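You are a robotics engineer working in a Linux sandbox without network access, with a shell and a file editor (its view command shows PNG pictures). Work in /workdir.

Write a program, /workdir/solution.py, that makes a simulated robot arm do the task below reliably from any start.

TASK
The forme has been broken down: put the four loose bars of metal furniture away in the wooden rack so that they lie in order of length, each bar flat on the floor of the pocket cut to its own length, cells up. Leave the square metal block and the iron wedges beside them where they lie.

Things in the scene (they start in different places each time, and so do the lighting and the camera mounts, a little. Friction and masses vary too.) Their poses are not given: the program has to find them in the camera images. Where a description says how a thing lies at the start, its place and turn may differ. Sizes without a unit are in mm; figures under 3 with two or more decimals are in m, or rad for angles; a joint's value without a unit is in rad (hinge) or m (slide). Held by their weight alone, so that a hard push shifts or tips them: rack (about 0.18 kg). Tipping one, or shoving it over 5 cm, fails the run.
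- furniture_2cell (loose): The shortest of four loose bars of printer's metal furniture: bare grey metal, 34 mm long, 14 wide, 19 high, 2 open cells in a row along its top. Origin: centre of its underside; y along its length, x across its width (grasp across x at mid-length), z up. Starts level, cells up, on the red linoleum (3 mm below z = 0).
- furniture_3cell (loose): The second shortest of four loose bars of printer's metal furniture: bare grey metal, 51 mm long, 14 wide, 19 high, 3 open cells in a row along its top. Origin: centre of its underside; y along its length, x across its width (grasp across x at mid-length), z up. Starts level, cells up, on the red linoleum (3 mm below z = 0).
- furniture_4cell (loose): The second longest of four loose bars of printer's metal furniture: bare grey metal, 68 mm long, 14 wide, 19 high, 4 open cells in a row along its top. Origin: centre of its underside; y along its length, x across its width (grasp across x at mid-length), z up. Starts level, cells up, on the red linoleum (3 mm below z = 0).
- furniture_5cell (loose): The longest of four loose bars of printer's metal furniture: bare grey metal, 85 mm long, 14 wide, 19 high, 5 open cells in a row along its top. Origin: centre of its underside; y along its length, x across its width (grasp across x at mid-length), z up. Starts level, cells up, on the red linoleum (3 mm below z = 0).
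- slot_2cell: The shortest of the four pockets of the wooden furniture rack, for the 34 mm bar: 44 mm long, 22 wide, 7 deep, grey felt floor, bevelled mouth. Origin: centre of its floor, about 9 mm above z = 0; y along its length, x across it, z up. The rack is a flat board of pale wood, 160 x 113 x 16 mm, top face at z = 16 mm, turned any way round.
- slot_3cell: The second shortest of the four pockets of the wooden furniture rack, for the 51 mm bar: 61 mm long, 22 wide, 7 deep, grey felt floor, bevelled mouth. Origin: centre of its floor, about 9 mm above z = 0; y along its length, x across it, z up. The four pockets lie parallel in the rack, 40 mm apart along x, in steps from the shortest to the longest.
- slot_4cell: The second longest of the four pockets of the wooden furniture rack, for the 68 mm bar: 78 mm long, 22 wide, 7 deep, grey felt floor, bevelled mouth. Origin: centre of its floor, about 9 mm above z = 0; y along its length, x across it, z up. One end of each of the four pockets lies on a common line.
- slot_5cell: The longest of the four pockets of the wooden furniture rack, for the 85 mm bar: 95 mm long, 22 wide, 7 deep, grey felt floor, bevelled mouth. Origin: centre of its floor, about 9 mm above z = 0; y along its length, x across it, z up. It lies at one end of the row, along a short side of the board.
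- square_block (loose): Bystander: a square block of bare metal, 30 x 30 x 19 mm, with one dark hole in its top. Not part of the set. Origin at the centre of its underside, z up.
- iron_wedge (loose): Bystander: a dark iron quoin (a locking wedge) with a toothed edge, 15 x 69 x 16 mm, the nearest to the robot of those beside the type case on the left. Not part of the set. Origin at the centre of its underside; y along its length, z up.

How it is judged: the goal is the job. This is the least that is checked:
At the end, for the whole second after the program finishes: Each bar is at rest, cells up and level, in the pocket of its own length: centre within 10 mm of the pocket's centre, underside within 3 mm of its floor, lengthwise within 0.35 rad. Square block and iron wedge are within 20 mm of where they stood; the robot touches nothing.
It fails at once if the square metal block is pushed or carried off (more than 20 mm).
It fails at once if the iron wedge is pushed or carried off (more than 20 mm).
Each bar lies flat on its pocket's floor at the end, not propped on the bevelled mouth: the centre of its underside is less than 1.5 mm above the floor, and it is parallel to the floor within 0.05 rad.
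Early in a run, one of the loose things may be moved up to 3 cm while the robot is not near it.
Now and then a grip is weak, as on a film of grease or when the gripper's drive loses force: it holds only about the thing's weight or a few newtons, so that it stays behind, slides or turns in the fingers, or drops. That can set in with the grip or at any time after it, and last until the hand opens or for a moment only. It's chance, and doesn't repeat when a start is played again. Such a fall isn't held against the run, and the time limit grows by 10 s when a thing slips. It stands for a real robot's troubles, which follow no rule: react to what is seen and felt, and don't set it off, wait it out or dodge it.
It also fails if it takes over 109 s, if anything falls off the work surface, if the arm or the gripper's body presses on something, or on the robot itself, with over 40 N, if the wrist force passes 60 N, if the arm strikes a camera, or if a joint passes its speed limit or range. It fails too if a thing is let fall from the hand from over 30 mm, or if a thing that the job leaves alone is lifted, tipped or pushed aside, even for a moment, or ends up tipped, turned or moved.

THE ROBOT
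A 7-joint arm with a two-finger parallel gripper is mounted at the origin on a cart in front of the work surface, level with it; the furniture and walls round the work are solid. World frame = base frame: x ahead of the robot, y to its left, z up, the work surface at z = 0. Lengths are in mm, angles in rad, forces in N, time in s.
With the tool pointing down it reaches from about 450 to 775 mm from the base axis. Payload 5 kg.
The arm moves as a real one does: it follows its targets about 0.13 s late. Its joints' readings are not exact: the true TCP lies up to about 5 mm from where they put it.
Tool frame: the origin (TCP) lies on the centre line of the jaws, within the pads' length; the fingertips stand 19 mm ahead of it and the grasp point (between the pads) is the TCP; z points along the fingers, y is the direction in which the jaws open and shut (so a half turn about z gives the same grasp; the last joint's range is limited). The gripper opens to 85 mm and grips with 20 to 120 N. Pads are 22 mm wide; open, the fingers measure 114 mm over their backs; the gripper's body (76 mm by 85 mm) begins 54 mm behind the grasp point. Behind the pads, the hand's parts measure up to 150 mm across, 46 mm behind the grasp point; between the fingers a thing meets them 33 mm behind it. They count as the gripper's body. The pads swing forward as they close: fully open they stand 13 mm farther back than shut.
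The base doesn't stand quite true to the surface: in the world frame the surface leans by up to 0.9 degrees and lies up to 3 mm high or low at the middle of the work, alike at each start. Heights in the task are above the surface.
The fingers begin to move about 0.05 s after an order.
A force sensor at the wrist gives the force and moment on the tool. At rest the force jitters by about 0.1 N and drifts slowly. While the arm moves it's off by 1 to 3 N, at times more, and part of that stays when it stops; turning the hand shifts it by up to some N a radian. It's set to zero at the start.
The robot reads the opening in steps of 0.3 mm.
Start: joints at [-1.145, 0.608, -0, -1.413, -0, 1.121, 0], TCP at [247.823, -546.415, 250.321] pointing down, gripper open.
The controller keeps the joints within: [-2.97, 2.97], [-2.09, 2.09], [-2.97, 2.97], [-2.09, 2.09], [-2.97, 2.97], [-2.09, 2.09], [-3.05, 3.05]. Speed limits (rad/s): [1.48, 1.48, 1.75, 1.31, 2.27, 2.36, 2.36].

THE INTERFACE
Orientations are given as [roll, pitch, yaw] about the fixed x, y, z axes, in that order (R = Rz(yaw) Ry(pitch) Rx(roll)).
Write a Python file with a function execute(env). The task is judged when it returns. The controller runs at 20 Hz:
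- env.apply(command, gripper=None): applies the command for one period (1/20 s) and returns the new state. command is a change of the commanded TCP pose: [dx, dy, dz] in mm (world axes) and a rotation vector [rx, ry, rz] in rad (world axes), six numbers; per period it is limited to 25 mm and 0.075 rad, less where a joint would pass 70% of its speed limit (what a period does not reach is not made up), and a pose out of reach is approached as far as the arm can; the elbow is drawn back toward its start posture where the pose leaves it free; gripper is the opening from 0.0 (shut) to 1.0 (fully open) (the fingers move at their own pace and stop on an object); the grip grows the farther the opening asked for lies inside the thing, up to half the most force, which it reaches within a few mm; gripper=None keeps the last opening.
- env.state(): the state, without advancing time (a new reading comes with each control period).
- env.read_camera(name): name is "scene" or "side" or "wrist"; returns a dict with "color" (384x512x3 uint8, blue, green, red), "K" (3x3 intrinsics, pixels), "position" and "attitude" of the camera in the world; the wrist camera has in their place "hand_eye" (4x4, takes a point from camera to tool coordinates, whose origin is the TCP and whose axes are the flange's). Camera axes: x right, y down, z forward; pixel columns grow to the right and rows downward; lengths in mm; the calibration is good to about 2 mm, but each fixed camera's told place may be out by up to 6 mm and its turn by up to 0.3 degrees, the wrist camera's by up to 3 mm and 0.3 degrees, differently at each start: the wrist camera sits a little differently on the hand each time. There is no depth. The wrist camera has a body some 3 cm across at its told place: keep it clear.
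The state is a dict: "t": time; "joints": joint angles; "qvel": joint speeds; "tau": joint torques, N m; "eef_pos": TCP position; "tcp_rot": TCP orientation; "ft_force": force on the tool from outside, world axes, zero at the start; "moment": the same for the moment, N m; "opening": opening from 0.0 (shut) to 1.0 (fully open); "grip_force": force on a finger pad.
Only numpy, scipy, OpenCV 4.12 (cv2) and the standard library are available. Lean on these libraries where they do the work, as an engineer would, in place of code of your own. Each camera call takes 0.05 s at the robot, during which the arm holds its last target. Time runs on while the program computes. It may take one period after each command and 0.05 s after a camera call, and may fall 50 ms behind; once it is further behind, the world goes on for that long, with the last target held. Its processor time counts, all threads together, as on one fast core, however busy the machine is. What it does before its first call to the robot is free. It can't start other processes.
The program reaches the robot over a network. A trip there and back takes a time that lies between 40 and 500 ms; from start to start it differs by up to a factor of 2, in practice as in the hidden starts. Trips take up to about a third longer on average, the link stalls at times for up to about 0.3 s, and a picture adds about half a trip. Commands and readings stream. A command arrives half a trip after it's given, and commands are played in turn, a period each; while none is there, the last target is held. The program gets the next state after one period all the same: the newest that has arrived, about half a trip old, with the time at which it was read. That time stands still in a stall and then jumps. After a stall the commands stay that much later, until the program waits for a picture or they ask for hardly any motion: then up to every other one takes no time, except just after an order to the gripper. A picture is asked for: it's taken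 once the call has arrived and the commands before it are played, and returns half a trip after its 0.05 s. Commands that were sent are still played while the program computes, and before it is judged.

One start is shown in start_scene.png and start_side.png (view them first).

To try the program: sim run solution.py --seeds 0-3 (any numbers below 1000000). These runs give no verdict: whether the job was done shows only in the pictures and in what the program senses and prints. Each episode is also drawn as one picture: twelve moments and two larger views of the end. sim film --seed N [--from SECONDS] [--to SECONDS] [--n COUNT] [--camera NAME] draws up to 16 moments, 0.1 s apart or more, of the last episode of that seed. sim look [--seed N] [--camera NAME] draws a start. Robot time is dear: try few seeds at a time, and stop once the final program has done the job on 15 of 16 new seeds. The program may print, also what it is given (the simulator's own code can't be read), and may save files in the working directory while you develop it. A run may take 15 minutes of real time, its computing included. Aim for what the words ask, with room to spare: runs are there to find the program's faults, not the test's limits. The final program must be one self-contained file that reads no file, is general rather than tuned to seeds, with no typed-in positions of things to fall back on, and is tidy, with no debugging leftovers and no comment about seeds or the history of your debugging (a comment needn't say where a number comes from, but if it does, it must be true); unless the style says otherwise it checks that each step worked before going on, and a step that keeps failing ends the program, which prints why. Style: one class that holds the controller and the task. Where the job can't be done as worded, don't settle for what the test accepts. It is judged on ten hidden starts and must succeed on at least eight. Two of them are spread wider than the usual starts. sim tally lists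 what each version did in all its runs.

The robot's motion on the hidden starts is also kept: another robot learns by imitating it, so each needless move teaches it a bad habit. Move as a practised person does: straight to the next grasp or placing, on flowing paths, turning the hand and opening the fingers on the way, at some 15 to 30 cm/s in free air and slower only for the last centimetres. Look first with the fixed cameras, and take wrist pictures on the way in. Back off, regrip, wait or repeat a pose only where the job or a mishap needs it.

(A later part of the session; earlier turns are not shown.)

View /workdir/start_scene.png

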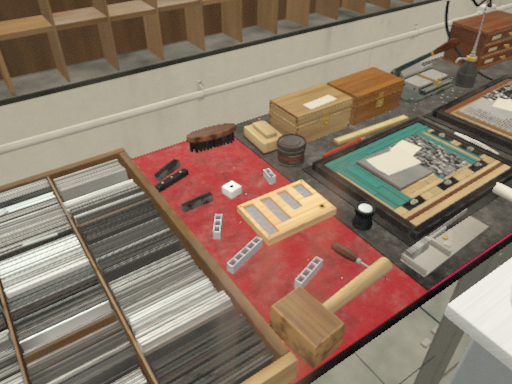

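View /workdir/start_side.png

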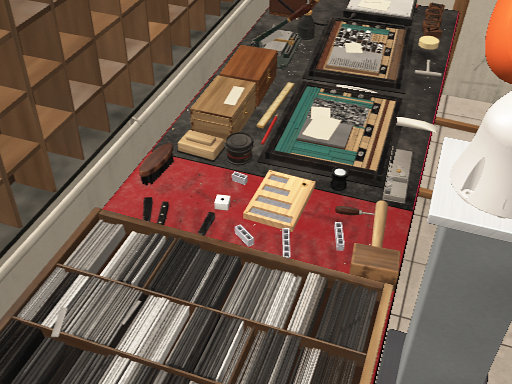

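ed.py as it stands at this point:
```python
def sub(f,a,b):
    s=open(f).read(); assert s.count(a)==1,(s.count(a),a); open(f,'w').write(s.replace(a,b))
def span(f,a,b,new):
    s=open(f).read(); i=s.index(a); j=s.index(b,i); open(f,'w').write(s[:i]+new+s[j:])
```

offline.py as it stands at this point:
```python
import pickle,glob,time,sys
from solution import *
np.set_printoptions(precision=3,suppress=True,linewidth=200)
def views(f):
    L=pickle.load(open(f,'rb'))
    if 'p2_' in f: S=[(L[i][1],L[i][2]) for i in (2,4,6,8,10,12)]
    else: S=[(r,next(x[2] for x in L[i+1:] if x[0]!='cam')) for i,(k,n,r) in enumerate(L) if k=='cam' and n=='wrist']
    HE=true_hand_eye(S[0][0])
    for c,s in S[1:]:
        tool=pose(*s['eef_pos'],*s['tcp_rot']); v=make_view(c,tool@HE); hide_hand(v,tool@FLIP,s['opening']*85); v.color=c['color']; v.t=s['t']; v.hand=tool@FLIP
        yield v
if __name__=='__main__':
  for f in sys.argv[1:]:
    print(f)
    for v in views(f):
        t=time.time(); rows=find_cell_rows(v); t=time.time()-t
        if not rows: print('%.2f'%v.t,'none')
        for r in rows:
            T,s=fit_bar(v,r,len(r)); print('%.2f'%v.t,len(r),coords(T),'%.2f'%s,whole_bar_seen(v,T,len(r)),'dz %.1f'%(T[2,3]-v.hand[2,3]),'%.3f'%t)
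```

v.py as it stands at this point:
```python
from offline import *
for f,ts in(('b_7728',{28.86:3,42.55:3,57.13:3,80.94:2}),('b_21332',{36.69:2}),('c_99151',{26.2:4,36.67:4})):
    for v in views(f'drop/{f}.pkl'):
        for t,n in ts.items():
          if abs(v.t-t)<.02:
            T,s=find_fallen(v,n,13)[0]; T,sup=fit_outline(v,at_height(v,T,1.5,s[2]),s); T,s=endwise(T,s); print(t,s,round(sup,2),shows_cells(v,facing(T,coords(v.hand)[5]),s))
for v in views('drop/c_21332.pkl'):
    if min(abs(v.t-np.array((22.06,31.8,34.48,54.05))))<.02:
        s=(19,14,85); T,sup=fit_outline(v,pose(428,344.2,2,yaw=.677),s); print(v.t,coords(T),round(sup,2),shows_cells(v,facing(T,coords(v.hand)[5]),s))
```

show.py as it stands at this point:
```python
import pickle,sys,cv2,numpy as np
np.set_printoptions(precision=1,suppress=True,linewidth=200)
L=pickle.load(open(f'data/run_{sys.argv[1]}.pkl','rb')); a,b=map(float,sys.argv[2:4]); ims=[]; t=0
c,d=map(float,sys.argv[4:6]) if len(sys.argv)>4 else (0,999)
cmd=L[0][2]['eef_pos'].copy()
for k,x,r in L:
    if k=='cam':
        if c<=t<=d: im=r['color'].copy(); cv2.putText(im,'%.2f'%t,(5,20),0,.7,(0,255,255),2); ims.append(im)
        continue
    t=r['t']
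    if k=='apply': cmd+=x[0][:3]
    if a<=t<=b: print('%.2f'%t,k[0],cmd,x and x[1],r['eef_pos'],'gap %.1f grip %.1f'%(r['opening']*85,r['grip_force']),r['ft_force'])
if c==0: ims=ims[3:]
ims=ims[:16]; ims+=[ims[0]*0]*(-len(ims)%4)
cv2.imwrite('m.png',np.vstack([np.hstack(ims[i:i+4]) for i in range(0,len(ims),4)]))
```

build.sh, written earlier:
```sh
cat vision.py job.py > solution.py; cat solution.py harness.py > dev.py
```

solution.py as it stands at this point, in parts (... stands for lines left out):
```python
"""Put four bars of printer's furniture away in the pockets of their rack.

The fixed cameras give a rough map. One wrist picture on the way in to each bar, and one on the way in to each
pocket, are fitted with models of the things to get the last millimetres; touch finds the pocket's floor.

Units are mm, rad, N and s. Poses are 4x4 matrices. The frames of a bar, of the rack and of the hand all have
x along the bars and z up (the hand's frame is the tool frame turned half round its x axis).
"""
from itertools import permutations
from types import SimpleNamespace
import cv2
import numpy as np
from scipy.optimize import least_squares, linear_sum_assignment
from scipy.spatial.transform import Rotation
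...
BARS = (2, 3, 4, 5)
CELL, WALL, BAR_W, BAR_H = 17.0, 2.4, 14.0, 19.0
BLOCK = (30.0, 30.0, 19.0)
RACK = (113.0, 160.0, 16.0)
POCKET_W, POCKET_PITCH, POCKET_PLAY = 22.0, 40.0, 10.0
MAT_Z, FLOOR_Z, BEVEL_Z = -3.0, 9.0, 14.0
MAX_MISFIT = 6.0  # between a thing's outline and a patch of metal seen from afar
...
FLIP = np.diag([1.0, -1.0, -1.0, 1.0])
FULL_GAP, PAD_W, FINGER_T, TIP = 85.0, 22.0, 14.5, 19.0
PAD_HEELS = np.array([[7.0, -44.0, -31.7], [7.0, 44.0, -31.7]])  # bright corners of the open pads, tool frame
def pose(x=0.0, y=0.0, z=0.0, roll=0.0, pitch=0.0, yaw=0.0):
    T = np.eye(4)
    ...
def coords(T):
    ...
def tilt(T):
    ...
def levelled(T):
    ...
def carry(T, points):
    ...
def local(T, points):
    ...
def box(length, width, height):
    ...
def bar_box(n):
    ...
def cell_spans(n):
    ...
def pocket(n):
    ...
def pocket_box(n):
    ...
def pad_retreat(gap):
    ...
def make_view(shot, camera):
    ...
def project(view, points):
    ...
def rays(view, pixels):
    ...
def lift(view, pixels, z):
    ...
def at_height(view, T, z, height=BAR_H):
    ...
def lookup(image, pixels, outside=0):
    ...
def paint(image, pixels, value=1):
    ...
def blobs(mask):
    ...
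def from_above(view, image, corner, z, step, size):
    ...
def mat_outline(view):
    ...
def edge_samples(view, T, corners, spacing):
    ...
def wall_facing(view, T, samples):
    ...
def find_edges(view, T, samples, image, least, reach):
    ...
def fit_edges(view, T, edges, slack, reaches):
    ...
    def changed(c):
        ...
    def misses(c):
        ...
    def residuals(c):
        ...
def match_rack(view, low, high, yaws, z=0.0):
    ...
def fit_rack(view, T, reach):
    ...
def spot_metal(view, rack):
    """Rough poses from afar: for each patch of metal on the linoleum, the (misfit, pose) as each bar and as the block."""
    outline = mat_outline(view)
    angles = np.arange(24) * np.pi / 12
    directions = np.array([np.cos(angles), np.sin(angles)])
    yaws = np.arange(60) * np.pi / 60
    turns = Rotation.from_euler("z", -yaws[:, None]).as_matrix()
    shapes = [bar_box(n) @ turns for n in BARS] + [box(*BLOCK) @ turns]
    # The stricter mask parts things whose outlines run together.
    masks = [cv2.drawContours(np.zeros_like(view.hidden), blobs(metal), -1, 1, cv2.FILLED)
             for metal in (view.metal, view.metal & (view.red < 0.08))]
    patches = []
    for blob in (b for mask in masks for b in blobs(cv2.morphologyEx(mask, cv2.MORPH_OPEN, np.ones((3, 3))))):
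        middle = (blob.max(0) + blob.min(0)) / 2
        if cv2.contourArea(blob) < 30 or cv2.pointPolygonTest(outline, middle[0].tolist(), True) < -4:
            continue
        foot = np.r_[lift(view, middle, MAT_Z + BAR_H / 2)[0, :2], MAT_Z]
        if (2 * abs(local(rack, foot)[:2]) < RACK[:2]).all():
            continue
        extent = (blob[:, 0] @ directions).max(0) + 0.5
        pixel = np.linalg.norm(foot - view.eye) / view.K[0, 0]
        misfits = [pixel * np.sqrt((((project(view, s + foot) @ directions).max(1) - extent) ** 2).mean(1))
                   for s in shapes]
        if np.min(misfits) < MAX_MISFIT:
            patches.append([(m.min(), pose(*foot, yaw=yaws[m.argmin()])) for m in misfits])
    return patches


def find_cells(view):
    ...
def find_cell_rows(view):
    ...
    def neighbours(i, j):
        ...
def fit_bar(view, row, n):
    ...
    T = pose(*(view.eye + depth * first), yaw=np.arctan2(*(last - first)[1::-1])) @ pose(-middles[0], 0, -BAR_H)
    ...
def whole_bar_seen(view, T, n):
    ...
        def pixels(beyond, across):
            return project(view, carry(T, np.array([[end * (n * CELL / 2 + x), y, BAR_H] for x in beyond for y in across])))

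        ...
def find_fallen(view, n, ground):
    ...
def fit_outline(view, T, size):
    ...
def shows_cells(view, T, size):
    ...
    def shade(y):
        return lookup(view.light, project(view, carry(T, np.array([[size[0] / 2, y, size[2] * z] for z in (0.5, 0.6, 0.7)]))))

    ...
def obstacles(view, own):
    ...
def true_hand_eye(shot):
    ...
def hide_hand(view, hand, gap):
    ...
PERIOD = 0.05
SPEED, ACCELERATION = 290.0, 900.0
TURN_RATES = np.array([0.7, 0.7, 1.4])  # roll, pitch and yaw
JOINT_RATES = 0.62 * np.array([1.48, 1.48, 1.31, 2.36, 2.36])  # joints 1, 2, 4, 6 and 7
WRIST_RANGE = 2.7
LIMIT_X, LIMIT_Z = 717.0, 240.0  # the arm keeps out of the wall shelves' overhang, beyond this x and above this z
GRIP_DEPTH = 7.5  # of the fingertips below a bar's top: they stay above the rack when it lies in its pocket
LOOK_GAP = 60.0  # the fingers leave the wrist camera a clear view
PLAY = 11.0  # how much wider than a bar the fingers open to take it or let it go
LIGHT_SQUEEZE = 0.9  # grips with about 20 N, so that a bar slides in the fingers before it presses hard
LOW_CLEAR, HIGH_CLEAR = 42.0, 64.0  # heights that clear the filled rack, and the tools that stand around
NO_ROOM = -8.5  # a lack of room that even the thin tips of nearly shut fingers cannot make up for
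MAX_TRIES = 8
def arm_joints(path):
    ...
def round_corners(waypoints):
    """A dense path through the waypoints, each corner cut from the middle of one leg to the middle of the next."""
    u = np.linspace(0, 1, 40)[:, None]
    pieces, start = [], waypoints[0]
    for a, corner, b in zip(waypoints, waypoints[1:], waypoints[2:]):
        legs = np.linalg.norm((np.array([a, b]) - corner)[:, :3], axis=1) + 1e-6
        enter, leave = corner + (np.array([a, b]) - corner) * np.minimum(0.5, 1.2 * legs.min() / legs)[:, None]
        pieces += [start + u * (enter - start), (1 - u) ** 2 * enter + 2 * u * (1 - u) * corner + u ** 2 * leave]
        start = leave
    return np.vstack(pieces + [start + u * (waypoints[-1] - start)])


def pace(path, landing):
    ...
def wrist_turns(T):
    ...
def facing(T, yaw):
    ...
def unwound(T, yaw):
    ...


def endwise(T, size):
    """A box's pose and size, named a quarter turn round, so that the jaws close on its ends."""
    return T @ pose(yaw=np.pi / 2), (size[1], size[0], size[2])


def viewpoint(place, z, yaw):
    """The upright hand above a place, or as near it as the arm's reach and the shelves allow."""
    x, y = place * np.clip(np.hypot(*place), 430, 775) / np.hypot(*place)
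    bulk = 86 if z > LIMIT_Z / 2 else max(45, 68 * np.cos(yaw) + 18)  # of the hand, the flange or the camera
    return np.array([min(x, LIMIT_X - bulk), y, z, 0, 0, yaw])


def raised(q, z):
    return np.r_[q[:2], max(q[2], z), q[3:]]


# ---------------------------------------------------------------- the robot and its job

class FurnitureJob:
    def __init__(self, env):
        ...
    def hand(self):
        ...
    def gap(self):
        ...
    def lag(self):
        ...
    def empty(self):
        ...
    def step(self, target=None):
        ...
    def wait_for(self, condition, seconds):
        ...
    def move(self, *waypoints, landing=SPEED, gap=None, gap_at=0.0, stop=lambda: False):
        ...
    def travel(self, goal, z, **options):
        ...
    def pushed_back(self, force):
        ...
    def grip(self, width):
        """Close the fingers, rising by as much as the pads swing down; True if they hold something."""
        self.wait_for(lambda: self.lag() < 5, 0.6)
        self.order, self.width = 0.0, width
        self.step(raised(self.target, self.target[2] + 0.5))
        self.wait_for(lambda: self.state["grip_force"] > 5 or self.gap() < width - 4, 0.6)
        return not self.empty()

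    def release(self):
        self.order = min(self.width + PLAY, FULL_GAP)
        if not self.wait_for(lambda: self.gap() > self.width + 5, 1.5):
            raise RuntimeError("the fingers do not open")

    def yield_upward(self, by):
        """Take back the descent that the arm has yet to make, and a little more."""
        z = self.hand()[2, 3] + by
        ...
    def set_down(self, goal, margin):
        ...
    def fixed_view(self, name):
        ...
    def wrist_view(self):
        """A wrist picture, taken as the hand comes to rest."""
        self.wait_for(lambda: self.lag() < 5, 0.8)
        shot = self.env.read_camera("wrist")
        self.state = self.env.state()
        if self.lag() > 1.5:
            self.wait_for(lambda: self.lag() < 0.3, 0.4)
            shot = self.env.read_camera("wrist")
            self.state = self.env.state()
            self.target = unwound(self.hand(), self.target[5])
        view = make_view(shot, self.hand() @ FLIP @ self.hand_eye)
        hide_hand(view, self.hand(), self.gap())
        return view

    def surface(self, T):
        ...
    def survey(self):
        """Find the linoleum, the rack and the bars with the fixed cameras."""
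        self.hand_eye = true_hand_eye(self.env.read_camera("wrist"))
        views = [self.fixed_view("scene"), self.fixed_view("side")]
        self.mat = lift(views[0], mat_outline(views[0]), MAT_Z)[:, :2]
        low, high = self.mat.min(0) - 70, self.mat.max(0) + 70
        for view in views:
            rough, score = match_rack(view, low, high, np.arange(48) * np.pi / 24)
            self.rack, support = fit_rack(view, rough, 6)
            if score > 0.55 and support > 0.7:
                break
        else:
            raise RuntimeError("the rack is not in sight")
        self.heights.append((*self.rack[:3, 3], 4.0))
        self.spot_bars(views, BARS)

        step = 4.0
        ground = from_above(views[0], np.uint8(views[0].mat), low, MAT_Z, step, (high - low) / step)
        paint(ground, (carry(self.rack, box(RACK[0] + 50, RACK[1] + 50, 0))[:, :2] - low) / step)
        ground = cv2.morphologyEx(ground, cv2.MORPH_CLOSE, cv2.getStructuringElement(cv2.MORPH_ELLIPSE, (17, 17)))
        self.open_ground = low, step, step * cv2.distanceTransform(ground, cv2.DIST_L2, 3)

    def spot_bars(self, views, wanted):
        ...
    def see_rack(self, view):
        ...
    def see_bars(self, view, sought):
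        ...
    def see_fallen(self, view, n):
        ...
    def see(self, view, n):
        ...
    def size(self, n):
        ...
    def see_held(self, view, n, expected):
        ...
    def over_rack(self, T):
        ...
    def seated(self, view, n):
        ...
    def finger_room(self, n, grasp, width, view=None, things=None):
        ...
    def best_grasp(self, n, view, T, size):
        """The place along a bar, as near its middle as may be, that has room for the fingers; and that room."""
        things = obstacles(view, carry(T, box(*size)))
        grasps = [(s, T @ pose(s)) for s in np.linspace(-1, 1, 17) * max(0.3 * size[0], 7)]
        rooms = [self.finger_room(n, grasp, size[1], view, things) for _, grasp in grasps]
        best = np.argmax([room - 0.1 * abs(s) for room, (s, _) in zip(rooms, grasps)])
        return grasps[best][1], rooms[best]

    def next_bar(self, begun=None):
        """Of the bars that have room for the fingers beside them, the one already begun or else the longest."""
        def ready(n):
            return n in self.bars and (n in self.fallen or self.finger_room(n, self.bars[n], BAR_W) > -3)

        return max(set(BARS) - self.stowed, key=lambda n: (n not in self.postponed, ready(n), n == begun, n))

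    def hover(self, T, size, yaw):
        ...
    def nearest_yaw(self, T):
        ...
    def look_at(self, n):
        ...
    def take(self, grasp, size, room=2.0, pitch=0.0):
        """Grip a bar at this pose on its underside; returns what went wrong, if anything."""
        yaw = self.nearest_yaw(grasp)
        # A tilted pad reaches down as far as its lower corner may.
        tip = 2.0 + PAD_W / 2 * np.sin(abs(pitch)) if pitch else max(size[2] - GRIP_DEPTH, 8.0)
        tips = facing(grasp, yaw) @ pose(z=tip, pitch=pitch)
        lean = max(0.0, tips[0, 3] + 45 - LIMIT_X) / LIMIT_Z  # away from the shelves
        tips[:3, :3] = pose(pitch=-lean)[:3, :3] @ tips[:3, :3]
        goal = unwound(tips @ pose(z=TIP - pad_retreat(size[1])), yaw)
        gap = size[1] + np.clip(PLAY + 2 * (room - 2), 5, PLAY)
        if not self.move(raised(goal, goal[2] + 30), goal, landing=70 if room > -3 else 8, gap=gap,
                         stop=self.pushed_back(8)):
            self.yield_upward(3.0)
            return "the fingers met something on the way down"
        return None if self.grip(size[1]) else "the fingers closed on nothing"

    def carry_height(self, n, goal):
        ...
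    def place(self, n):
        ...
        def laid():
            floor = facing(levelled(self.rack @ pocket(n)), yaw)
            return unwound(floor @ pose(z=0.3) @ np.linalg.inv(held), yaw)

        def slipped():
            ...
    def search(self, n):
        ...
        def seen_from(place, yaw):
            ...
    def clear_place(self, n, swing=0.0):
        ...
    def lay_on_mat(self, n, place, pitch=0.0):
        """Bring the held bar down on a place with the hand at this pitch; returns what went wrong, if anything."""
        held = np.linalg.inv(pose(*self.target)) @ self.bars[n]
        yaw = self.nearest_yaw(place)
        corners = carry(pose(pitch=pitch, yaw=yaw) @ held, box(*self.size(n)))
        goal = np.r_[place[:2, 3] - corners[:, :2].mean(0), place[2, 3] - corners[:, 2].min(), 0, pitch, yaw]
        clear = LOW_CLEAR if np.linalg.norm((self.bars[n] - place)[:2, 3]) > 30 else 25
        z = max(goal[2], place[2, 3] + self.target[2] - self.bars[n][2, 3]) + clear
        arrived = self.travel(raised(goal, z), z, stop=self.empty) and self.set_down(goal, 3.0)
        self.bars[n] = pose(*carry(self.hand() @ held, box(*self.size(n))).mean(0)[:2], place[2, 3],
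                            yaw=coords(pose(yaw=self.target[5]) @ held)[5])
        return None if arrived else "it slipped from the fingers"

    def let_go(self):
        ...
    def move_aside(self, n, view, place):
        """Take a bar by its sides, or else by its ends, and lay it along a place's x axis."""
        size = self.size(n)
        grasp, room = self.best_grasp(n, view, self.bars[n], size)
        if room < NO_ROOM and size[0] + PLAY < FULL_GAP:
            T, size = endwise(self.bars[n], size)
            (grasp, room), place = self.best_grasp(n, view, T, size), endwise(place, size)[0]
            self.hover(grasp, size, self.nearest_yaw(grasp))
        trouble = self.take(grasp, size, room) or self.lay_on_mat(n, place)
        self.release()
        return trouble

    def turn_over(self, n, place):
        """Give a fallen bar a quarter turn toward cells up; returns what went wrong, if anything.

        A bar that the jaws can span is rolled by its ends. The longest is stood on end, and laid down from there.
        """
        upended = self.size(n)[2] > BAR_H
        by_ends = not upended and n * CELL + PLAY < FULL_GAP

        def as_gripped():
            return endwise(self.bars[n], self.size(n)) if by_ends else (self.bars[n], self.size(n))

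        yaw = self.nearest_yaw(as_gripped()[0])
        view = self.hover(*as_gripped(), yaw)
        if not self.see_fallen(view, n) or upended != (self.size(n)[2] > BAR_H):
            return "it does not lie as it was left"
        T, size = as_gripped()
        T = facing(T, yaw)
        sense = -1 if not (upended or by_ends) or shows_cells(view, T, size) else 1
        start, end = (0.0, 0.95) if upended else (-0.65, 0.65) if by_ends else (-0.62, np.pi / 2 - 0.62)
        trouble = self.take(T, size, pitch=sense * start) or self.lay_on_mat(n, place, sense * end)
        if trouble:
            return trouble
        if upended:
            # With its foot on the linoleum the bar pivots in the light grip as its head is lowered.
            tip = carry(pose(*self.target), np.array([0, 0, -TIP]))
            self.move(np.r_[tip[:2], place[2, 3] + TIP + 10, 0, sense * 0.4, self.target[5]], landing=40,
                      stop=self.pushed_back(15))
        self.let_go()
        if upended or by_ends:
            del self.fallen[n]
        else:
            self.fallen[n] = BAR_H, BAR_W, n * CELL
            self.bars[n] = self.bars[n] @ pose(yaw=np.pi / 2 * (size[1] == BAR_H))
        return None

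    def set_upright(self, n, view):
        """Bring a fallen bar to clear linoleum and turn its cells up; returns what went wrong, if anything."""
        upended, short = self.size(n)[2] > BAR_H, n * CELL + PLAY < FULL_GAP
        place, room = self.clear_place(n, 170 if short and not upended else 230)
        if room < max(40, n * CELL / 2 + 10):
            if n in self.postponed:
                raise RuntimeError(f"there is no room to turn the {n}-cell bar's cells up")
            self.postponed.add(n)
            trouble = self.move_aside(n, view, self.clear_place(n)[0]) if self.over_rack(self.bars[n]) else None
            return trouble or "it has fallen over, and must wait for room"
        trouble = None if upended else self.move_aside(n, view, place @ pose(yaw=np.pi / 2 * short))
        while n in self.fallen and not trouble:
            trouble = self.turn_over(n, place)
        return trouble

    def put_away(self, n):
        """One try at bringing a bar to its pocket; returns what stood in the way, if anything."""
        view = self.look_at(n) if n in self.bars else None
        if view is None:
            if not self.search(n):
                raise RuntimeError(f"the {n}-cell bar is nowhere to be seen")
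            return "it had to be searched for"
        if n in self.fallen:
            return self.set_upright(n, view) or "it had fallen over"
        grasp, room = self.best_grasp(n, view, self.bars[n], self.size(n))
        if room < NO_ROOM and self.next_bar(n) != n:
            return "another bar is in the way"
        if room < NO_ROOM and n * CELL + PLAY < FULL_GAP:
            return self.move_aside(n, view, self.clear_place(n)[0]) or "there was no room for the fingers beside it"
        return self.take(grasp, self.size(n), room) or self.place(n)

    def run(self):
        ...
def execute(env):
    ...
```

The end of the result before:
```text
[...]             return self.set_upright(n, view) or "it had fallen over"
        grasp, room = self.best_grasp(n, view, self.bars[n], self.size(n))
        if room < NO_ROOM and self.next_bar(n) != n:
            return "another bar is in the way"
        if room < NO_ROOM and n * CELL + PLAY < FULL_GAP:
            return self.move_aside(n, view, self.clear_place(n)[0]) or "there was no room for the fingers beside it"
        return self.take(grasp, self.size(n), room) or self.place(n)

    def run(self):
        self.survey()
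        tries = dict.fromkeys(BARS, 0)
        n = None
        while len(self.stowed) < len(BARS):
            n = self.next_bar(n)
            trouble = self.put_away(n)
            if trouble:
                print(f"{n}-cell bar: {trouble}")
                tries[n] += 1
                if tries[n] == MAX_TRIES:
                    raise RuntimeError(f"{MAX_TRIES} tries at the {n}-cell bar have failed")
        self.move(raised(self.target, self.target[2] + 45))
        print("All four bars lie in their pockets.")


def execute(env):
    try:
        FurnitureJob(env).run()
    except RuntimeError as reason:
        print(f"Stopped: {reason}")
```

```bash
cd /workdir; python3 - <<'E'
from ed import *
import re
f='job.py'
sub(f,"            self.target = unwound(self.hand(), self.target[5])\n","            if self.lag() > 1.0:  # the controller has dropped part of a command\n                self.target = unwound(self.hand(), self.target[5])\n")
sub(f,"def viewpoint(",'''def resting(held, size, place, pitch, yaw):
    """The hand's coordinates that centre a held box over a place, with its lowest corner on it."""
    corners = carry(pose(pitch=pitch, yaw=yaw) @ held, box(*size))
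    return np.r_[place[:2, 3] - corners[:, :2].mean(0), place[2, 3] - corners[:, 2].min(), 0, pitch, yaw]


def viewpoint(''')
sub(f,'''            floor = facing(levelled(self.rack @ pocket(n)), yaw)
            return unwound(floor @ pose(z=0.3) @ np.linalg.inv(held), yaw)
''','''            floor = facing(levelled(self.rack @ pocket(n)), yaw) @ pose(z=0.3)
            level = unwound(floor @ np.linalg.inv(held), yaw)
            return resting(held, self.size(n), floor, np.clip(level[4], -0.25, 0.25), level[5])
''')
span(f,"        yaw = self.nearest_yaw(place)\n","        clear = LOW_CLEAR","        goal = resting(held, self.size(n), place, pitch, self.nearest_yaw(place))\n")
sub(f,"    def release(self):\n",'    def release(self):\n        """Open the fingers just clear of the bar."""\n')
sub(f,"def raised(q, z):\n",'def raised(q, z):\n    """The coordinates, no lower than z."""\n')
sub(f,"each corner cut from the middle of one leg to the middle of the next.","with its corners rounded off.")
sub(f,"        self.spot_bars(views, BARS)\n\n","        self.spot_bars(views, BARS)\n\n        # Small things on the linoleum, and the rack, are low; anything else may be tall.\n")
f='vision.py'
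sub(f,"to get the last millimetres; touch finds the pocket's floor.","to get the last millimetres. A third checks that the bar lies flat.\nA bar that slips is looked for and taken again; one that has fallen over is first turned cells up.")
sub(f,'"""Rough poses from afar: for each patch of metal on the linoleum, the (misfit, pose) as each bar and as the block."""','"""For each patch of metal on the linoleum, seen from afar: its (misfit, pose) as each bar and as the block."""')
sub(f,"            return project(view, carry(T, np.array([[end * (n * CELL / 2 + x), y, BAR_H] for x in beyond for y in across])))","            points = [[end * (n * CELL / 2 + x), y, BAR_H] for x in beyond for y in across]\n            return project(view, carry(T, np.array(points)))")
sub(f,"        return lookup(view.light, project(view, carry(T, np.array([[size[0] / 2, y, size[2] * z] for z in (0.5, 0.6, 0.7)]))))","        points = np.array([[size[0] / 2, y, size[2] * z] for z in (0.5, 0.6, 0.7)])\n        return lookup(view.light, project(view, carry(T, points)))")
for f in('job.py','vision.py','tip.py'):
    s=open(f).read(); open(f,'w').write(re.sub(r'\bcarry\(','world(',s))
E
sh build.sh; python3 -m pyflakes solution.py 2>&1 | head; cat > v.py <<'E'
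from offline import *
D,_=pickle.load(open(sorted(glob.glob('data/probe*'))[0],'rb'))
for s,i in enumerate(list(range(1,7))+list(range(8,32))):
    class E:
        def state(_): return D[0][2]
        def read_camera(_,n): return {**D[('scene','side','wrist').index(n)][1],'color':cv2.imread({'scene':f'pics/look_{i}.png','side':f'looks/s{s}.png','wrist':f'looks/w{s}.png'}[n])}
    j=FurnitureJob(E())
    try: j.survey(); print(s,len(j.bars),end='; ')
    except RuntimeError as e: print(s,e)
E
python3 v.py; echo; sim run dev.py --seeds 4 | grep -v see_rack; (cat dev.py; echo "_TIP={5:3}"; cat tip.py) > exp.py; sim run exp.py --seeds 12 | grep -v "see_rack\|best_gr"
```

```text
0 4; 1 4; 2 4; 3 4; 4 4; 5 4; 6 4; 7 4; 8 4; 9 4; 10 4; 11 4; 12 4; 13 4; 14 4; 15 4; 16 4; 17 4; 18 4; 19 4; 20 4; 21 4; 22 4; 23 4; 24 4; 25 4; 26 4; 27 4; 28 4; 29 4; 
seed 4: ran (28.96 s, 0.27 s of it while the program computed)
  peaks (forces smoothed over 0.04 s; joint_speed as a share of its limit): {'wrist_N': 11.94, 'joint_speed': 0.55}
  printed:
       4.75 see_bars {5: '344.3 320.1 2.6 -0.000 0.000 -2.141'}
       4.75 best_grasp (0, 2.5)
       7.42 see_held 0.3 0.2 -31.3 -0.000 0.000 0.003
       8.12 set_down cmd 0.0 at 1.8 F -1.2
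       8.47 see_held 0.1 0.2 -32.1 0.000 0.000 0.001
       8.47 seated (5, True, '-0.6 -0.2 -0.9 -0.006 -0.000 0.002')
       10.08 see_bars {4: '459.3 383.7 1.0 0.000 0.000 -0.043'}
       10.08 best_grasp (0, 2.5)
       12.63 see_held 0.1 0.3 -31.6 -0.000 0.000 -0.001
       13.38 set_down cmd 0.0 at 1.6 F -0.6
       13.74 see_held 0.5 0.1 -32.5 0.000 0.000 -0.001
       13.74 seated (4, True, '0.0 -0.1 -1.0 -0.009 -0.001 -0.003')
       15.76 see_bars {3: '690.2 205.3 -2.0 0.000 0.000 -2.745'}
       15.76 best_grasp (0, 2.5)
       19.15 see_held -0.1 0.0 -28.8 0.001 0.070 0.004
       19.90 set_down cmd 0.0 at 1.7 F -0.6
       20.26 see_held -1.0 1.7 -33.0 0.001 0.071 0.009
       20.26 seated (3, True, '-0.4 -1.4 -1.5 -0.006 0.003 0.003')
       21.77 see_bars {2: '530.1 424.6 0.5 0.000 0.000 2.854'}
       21.77 best_grasp (-10, -8.0)
       26.02 see_held -9.9 0.1 -31.2 0.000 0.000 0.011
       26.73 set_down cmd 0.0 at 1.7 F -0.5
       27.08 see_held -9.3 -0.6 -31.3 -0.000 0.000 0.033
       27.08 seated (2, True, '-0.4 0.7 -0.2 -0.002 -0.002 0.022')
    All four bars lie in their pockets.
    log 33316 rack support [0.97, 1.0, 0.96, 1.0, 1.0, 1.0, 0.99, 1.0, 1.0]
seed 4 drawn, picture: /workdir/pics/film_30_4.png
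1 run
seed 12: ran (51.44 s, 0.1 s of it while the program computed)
  peaks (forces smoothed over 0.04 s; joint_speed as a share of its limit): {'wrist_N': 10.55, 'joint_speed': 0.62}
  printed:
       4.64 see_bars {5: '433.9 368.3 2.1 -0.000 0.000 -2.940'}
    5-cell bar: THROWN
       8.83 see_bars {}
       8.83 see_fallen (5, '517.0 265.7 19.0 0.000 0.000 2.670', (85.0, 19.0, 14.0))
       8.83 clear_place ('428.0 344.2 2.1 0.000 0.000 2.248', 73)
       12.09 set_down cmd 0.0 at 1.1 F -0.8
       13.18 see_fallen (5, '427.8 344.7 2.1 -0.000 0.000 2.247', (85.0, 19.0, 14.0))
       18.38 set_down cmd 0.0 at 1.1 F -0.4
       18.93 turn_over (None, 12)
       22.12 see_fallen (5, '427.8 345.2 2.1 -0.001 -0.001 -2.488', (19.0, 14.0, 85.0))
       27.02 set_down cmd 0.0 at 1.1 F -0.5
       28.52 turn_over (None, 14)
    5-cell bar: it had fallen over
       29.67 see_bars {5: '441.5 329.5 2.1 -0.000 -0.000 2.246', 4: '525.4 395.9 1.7 -0.000 0.000 1.282'}
       32.35 see_held 0.2 0.1 -31.7 0.000 0.000 -0.001
       33.15 set_down cmd 0.0 at 1.8 F -0.9
       33.71 see_held -0.2 0.4 -31.9 0.000 0.000 0.001
       33.71 seated (5, True, '0.2 -0.4 -0.1 -0.007 0.000 0.003')
       35.59 see_bars {4: '525.7 396.9 1.0 0.000 0.000 1.275'}
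       38.42 see_held 0.7 0.2 -32.4 0.000 0.000 -0.001
       39.12 set_down cmd 0.0 at 1.5 F -0.5
       39.46 see_held 0.9 0.4 -32.5 -0.000 -0.000 0.005
       39.46 seated (4, True, '-0.4 0.6 -1.0 -0.020 -0.000 0.013')
       40.89 see_bars {3: '647.8 223.7 0.4 -0.000 0.000 -2.643'}
       43.43 see_held -0.4 0.1 -30.5 0.000 0.000 -0.007
       44.13 set_down cmd 0.0 at 1.5 F -1.0
       44.47 see_held -0.6 0.4 -32.0 0.000 0.000 -0.002
       44.47 seated (3, True, '0.2 -0.1 -0.9 -0.017 0.000 0.002')
       46.00 see_bars {2: '327.5 357.7 2.2 -0.000 0.000 2.542'}
       48.54 see_held 0.3 0.2 -32.2 0.000 0.000 -0.007
       49.24 set_down cmd 0.0 at 1.5 F -0.3
       49.58 see_held 0.5 0.3 -34.0 -0.000 0.000 0.003
       49.58 seated (2, True, '-0.6 -0.3 -2.0 -0.006 -0.002 0.009')
    All four bars lie in their pockets.
    log 21332 rack support [0.96, 0.95, 1.0, 0.99, 1.0, 1.0, 0.99, 1.0, 0.96]
seed 12 drawn, picture: /workdir/pics/film_31_12.png
1 run
```

```bash
cd /workdir; cat > v.py <<'E'
from offline import *
v=[v for v in views('data/run_33316.pkl') if abs(v.t-21.77)<.02][0]; T=pose(530.1,424.6,.5,yaw=2.854); im=v.color.copy()
o=obstacles(v,world(T,bar_box(2))); cv2.drawContours(im,blobs(o),-1,(0,255,255))
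for s in(-1,1):
  for z in(1,12): cv2.polylines(im,[np.int32(project(v,world(T,box(22,14.5,0)[:4]+[-10,s*19.75,z])))],1,(0,255,0) if z>5 else (255,0,0))
S=[r for k,x,r in pickle.load(open('data/run_33316.pkl','rb')) if k!='cam']; t,i=np.unique([s['t'] for s in S],return_index=True); P=np.array([S[k]['eef_pos'] for k in i])
sp=np.linalg.norm(np.gradient(P,t,axis=0),axis=1); g=np.full((768,1000,3),255,'u1')
cv2.polylines(g,[np.int32(np.c_[t*35,380-sp])],0,(0,0,0)); cv2.polylines(g,[np.int32(np.c_[t*35,760-P[:,2]*1.4])],0,(200,0,0))
for y in(0,150,300): cv2.line(g,(0,380-y),(1000,380-y),(0,0,200))
cv2.imwrite('m.png',np.hstack([cv2.resize(im,None,fx=2,fy=2),g]))
E
python3 v.py
```

View /workdir/m.png

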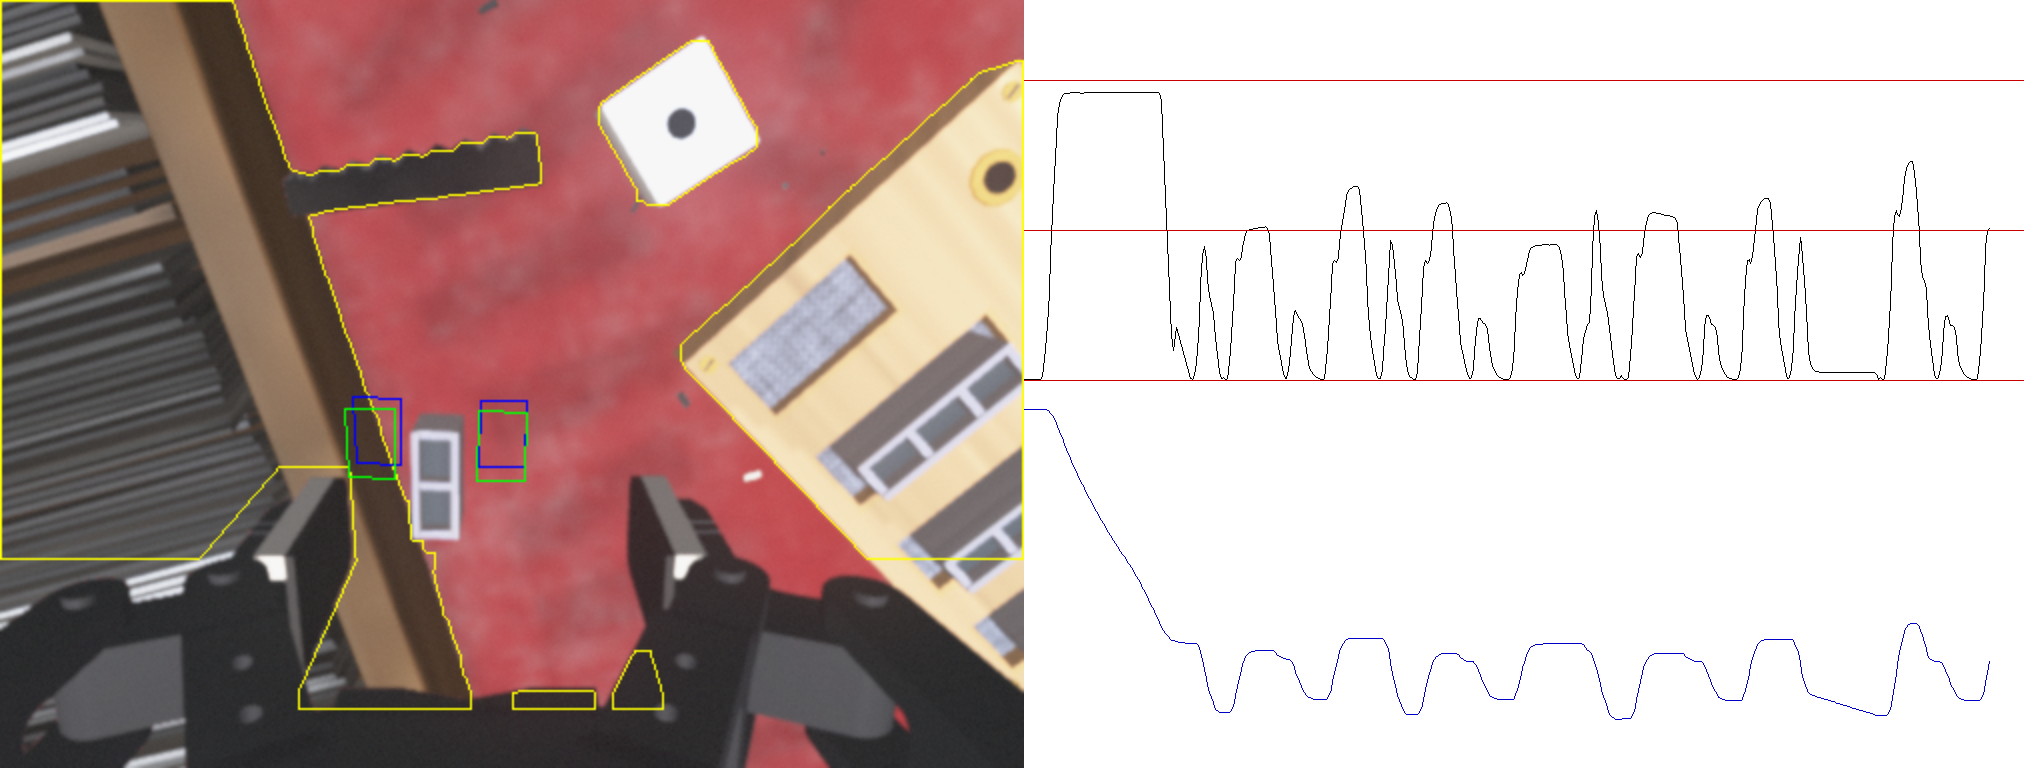

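```bash
cd /workdir; python3 show.py 33316 21.8 25.2 | awk 'NR%3==0' | cut -c1-120; cp $(sim film --seed 4 --from 22 --to 25 --n 6 --camera wrist | grep -o '/workdir.*png') m.png
```

View /workdir/m.png

```text
21.93 a [540.6 408.9  78.4] None [540.9 403.2  86. ] gap 56.5 grip 0.0 [ 0.4 -0.3  0.8]
22.07 a [539.9 420.4  57.1] None [540.8 407.4  80.5] gap 34.3 grip 0.0 [ 0.8 -1.2  1.7]
22.23 a [539.9 421.7  47. ] None [540.2 417.5  63.4] gap 18.9 grip 0.0 [ 1.5  1.5 -0.8]
22.38 a [539.9 421.7  45.8] None [539.7 421.1  49.7] gap 18.9 grip 0.0 [ 1.3  0.2 -1.1]
22.52 a [539.9 421.7  44.6] None [539.8 421.6  46.4] gap 18.9 grip 0.0 [ 0.6  0.  -0.1]
22.68 a [539.9 421.7  43.5] None [539.9 421.7  45. ] gap 18.9 grip 0.0 [ 0.9 -0.1 -0.1]
22.82 a [539.9 421.7  42.3] None [539.8 421.7  43.8] gap 18.9 grip 0.0 [ 0.6  0.  -0. ]
22.98 a [539.9 421.7  41.1] None [539.8 421.7  42.6] gap 18.9 grip 0.0 [ 1.1 -0.3  0. ]
23.12 a [539.9 421.7  39.9] None [539.8 421.7  41.4] gap 18.9 grip 0.0 [0.7 0.2 0.1]
23.27 a [539.9 421.7  38.7] None [539.8 421.7  40.3] gap 18.9 grip 0.0 [ 0.7 -0.1  0.6]
23.43 a [539.9 421.7  37.6] None [539.8 421.7  39.1] gap 18.9 grip 0.0 [ 0.6 -0.2  0.4]
23.57 a [539.9 421.7  36.4] None [539.8 421.7  37.9] gap 18.9 grip 0.0 [ 1.  -0.4 -0.1]
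23.73 a [539.9 421.7  35.2] None [539.8 421.7  36.7] gap 18.9 grip 0.0 [ 0.6 -0.4  0.2]
23.88 a [539.9 421.7  34. ] None [539.8 421.7  35.5] gap 18.9 grip 0.0 [ 0.7 -0.   0.4]
24.02 a [539.9 421.7  32.8] None [539.8 421.7  34.4] gap 18.9 grip 0.0 [0.7 0.3 0.3]
24.18 a [539.9 421.7  31.7] None [539.8 421.7  33.2] gap 18.9 grip 0.0 [ 0.6 -0.1  0.4]
24.32 a [539.9 421.7  31.8] 0.0 [539.8 421.7  32.1] gap 18.9 grip 0.0 [0.7 0.1 0.2]
24.48 a [539.9 421.7  31.8] None [539.9 421.7  31.7] gap 11.5 grip 60.4 [2.2 1.  2.6]
24.62 a [539.9 421.7  41.7] None [539.8 421.7  31.9] gap 11.5 grip 60.1 [ 0.9  0.3 -1.1]
24.77 a [539.9 421.4  68.9] None [539.7 421.6  38.6] gap 11.5 grip 60.1 [ 1.3  0.1 -1.9]
24.93 a [540.9 407.4  89.2] None [539.8 421.3  60.9] gap 11.5 grip 60.1 [ 0.6  0.1 -0.3]
25.07 a [543.2 376.   97.4] None [540.7 411.8  83.2] gap 11.5 grip 60.1 [1.1 1.2 0.1]
```

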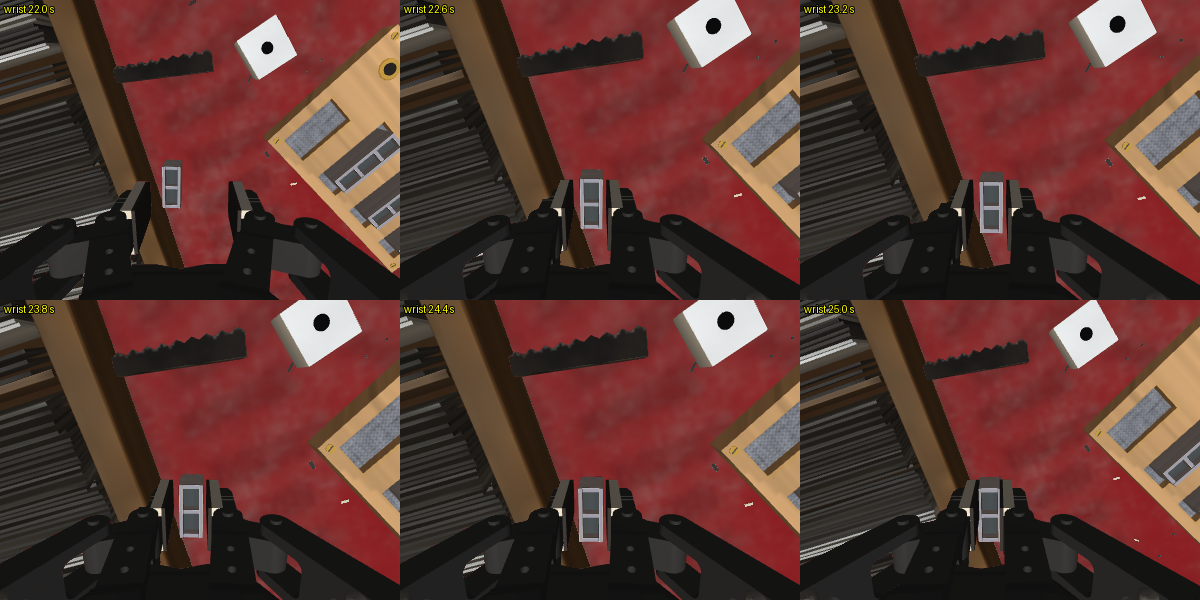

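```bash
cd /workdir; python3 - <<'E'
from ed import *
f='job.py'
sub(f,"    def next_bar(",'''    def hemmed_in(self, n, view):
        """Whether a bar has no room for the fingers at its sides, but has at its ends."""
        T, size = self.bars[n], self.size(n)
        return (spannable(n) and self.best_grasp(n, view, T, size)[1] < NO_ROOM
                and self.best_grasp(n, view, *endwise(T, size))[1] > NO_ROOM + 2)

    def next_bar(''')
sub(f,"def resting(",'''def spannable(n):
    """Whether the jaws open wide enough to take a bar by its ends."""
    return n * CELL + PLAY < FULL_GAP


def resting(''')
span(f,"        size = self.size(n)\n        grasp, room = self.best_grasp(n, view, self.bars[n], size)","        trouble = self.take(grasp, size, room)",'''        T, size = self.bars[n], self.size(n)
        if self.hemmed_in(n, view):
            (T, size), place = endwise(T, size), place @ pose(yaw=np.pi / 2)
            view = self.hover(T, size, self.nearest_yaw(T))
        grasp, room = self.best_grasp(n, view, T, size)
''')
sub(f,'''or self.lay_on_mat(n, place)
        self.release()
''','''or self.lay_on_mat(n, place)
        if not trouble:
            self.release()
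''')
sub(f,"if room < NO_ROOM and n * CELL + PLAY < FULL_GAP:","if room < NO_ROOM and self.hemmed_in(n, view):")
sub(f,"not upended and n * CELL + PLAY < FULL_GAP","not upended and spannable(n)")
sub(f,"> BAR_H, n * CELL + PLAY < FULL_GAP","> BAR_H, spannable(n)")
sub(f,"70 if room > -3 else 8","70 if room > NO_ROOM + 2 else 8")
E
sh build.sh; (cat dev.py; cat <<'E'
_place = FurnitureJob.place; _once={3}
def _p(self, n):
    if n in _once:
        _once.clear(); E=max((self.rack@pose(*q[:2],-3,yaw=q[2]) for q in((67,0,np.pi/2),(-67,0,np.pi/2),(0,90.5,0),(0,-90.5,0))),key=lambda T:T[1,3])
        self.lay_on_mat(n,levelled(E)); self.order=15.; self.wait_for(lambda:False,.3); self.move(raised(self.target,self.target[2]+40)); return 'PUT BY RACK'
    return _place(self, n)
FurnitureJob.place=_p
E
) | sed 's/((67,0,np.pi\/2),(-67,0,np.pi\/2),(0,90.5,0),(0,-90.5,0))/((72.5,0,np.pi\/2),(-72.5,0,np.pi\/2),(0,96,0),(0,-96,0))/' > exp.py; sim run exp.py --seeds 12 | grep -v "see_rack\|see_held"
```

```text
seed 12: ran (38.7 s, 0.36 s of it while the program computed)
  peaks (forces smoothed over 0.04 s; joint_speed as a share of its limit): {'wrist_N': 14.65, 'joint_speed': 0.6}
  printed:
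       4.69 see_bars {5: '433.9 368.3 2.1 -0.000 0.000 -2.940'}
       4.69 best_grasp (0, 2.5)
       7.92 set_down cmd 0.0 at 1.6 F -0.6
       8.27 seated (5, True, '0.0 -0.3 -0.1 -0.006 0.001 0.003')
       10.21 see_bars {4: '525.7 397.0 0.8 -0.000 0.000 1.272'}
       10.21 best_grasp (0, 2.5)
       13.93 set_down cmd 0.0 at 1.6 F -0.1
       14.28 seated (4, True, '-0.2 -0.3 -0.9 -0.019 0.001 0.009')
       15.77 see_bars {3: '647.9 223.8 0.5 -0.000 0.000 -2.643'}
       15.77 best_grasp (0, 2.5)
       19.12 set_down cmd 0.0 at 1.1 F -0.2
    3-cell bar: PUT BY RACK
       21.35 see_bars {2: '327.3 357.5 1.9 -0.000 0.000 2.542'}
       21.35 best_grasp (0, 2.5)
       24.48 set_down cmd 0.0 at 1.5 F -0.4
       24.81 seated (2, True, '-0.4 -0.3 -2.4 -0.007 -0.003 0.001')
       25.70 see_bars {3: '550.4 313.2 0.8 0.000 -0.000 2.698'}
       25.70 best_grasp (0, -10.0)
       25.70 best_grasp (0, -10.0)
       25.70 best_grasp (0, 2.5)
       25.70 clear_place ('388.0 316.2 1.7 0.000 0.000 2.255', 100)
       25.70 best_grasp (0, -10.0)
       25.70 best_grasp (0, 2.5)
       27.64 best_grasp (0, 2.5)
       30.94 set_down cmd 0.0 at 1.4 F -0.7
    3-cell bar: there was no room for the fingers beside it
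       33.50 see_bars {3: '386.8 315.7 1.6 -0.000 0.000 2.250'}
       33.50 best_grasp (0, 2.5)
       36.49 set_down cmd 0.0 at 1.5 F -0.6
       36.83 seated (3, True, '-0.3 -0.4 -1.1 -0.012 0.000 0.012')
    All four bars lie in their pockets.
    log 21332 rack support [0.96, 0.61, 0.99, 1.0, 1.0, 0.99, 1.0, 0.97, 0.98, 0.93]
seed 12 drawn, picture: /workdir/pics/film_32_12.png
1 run
```

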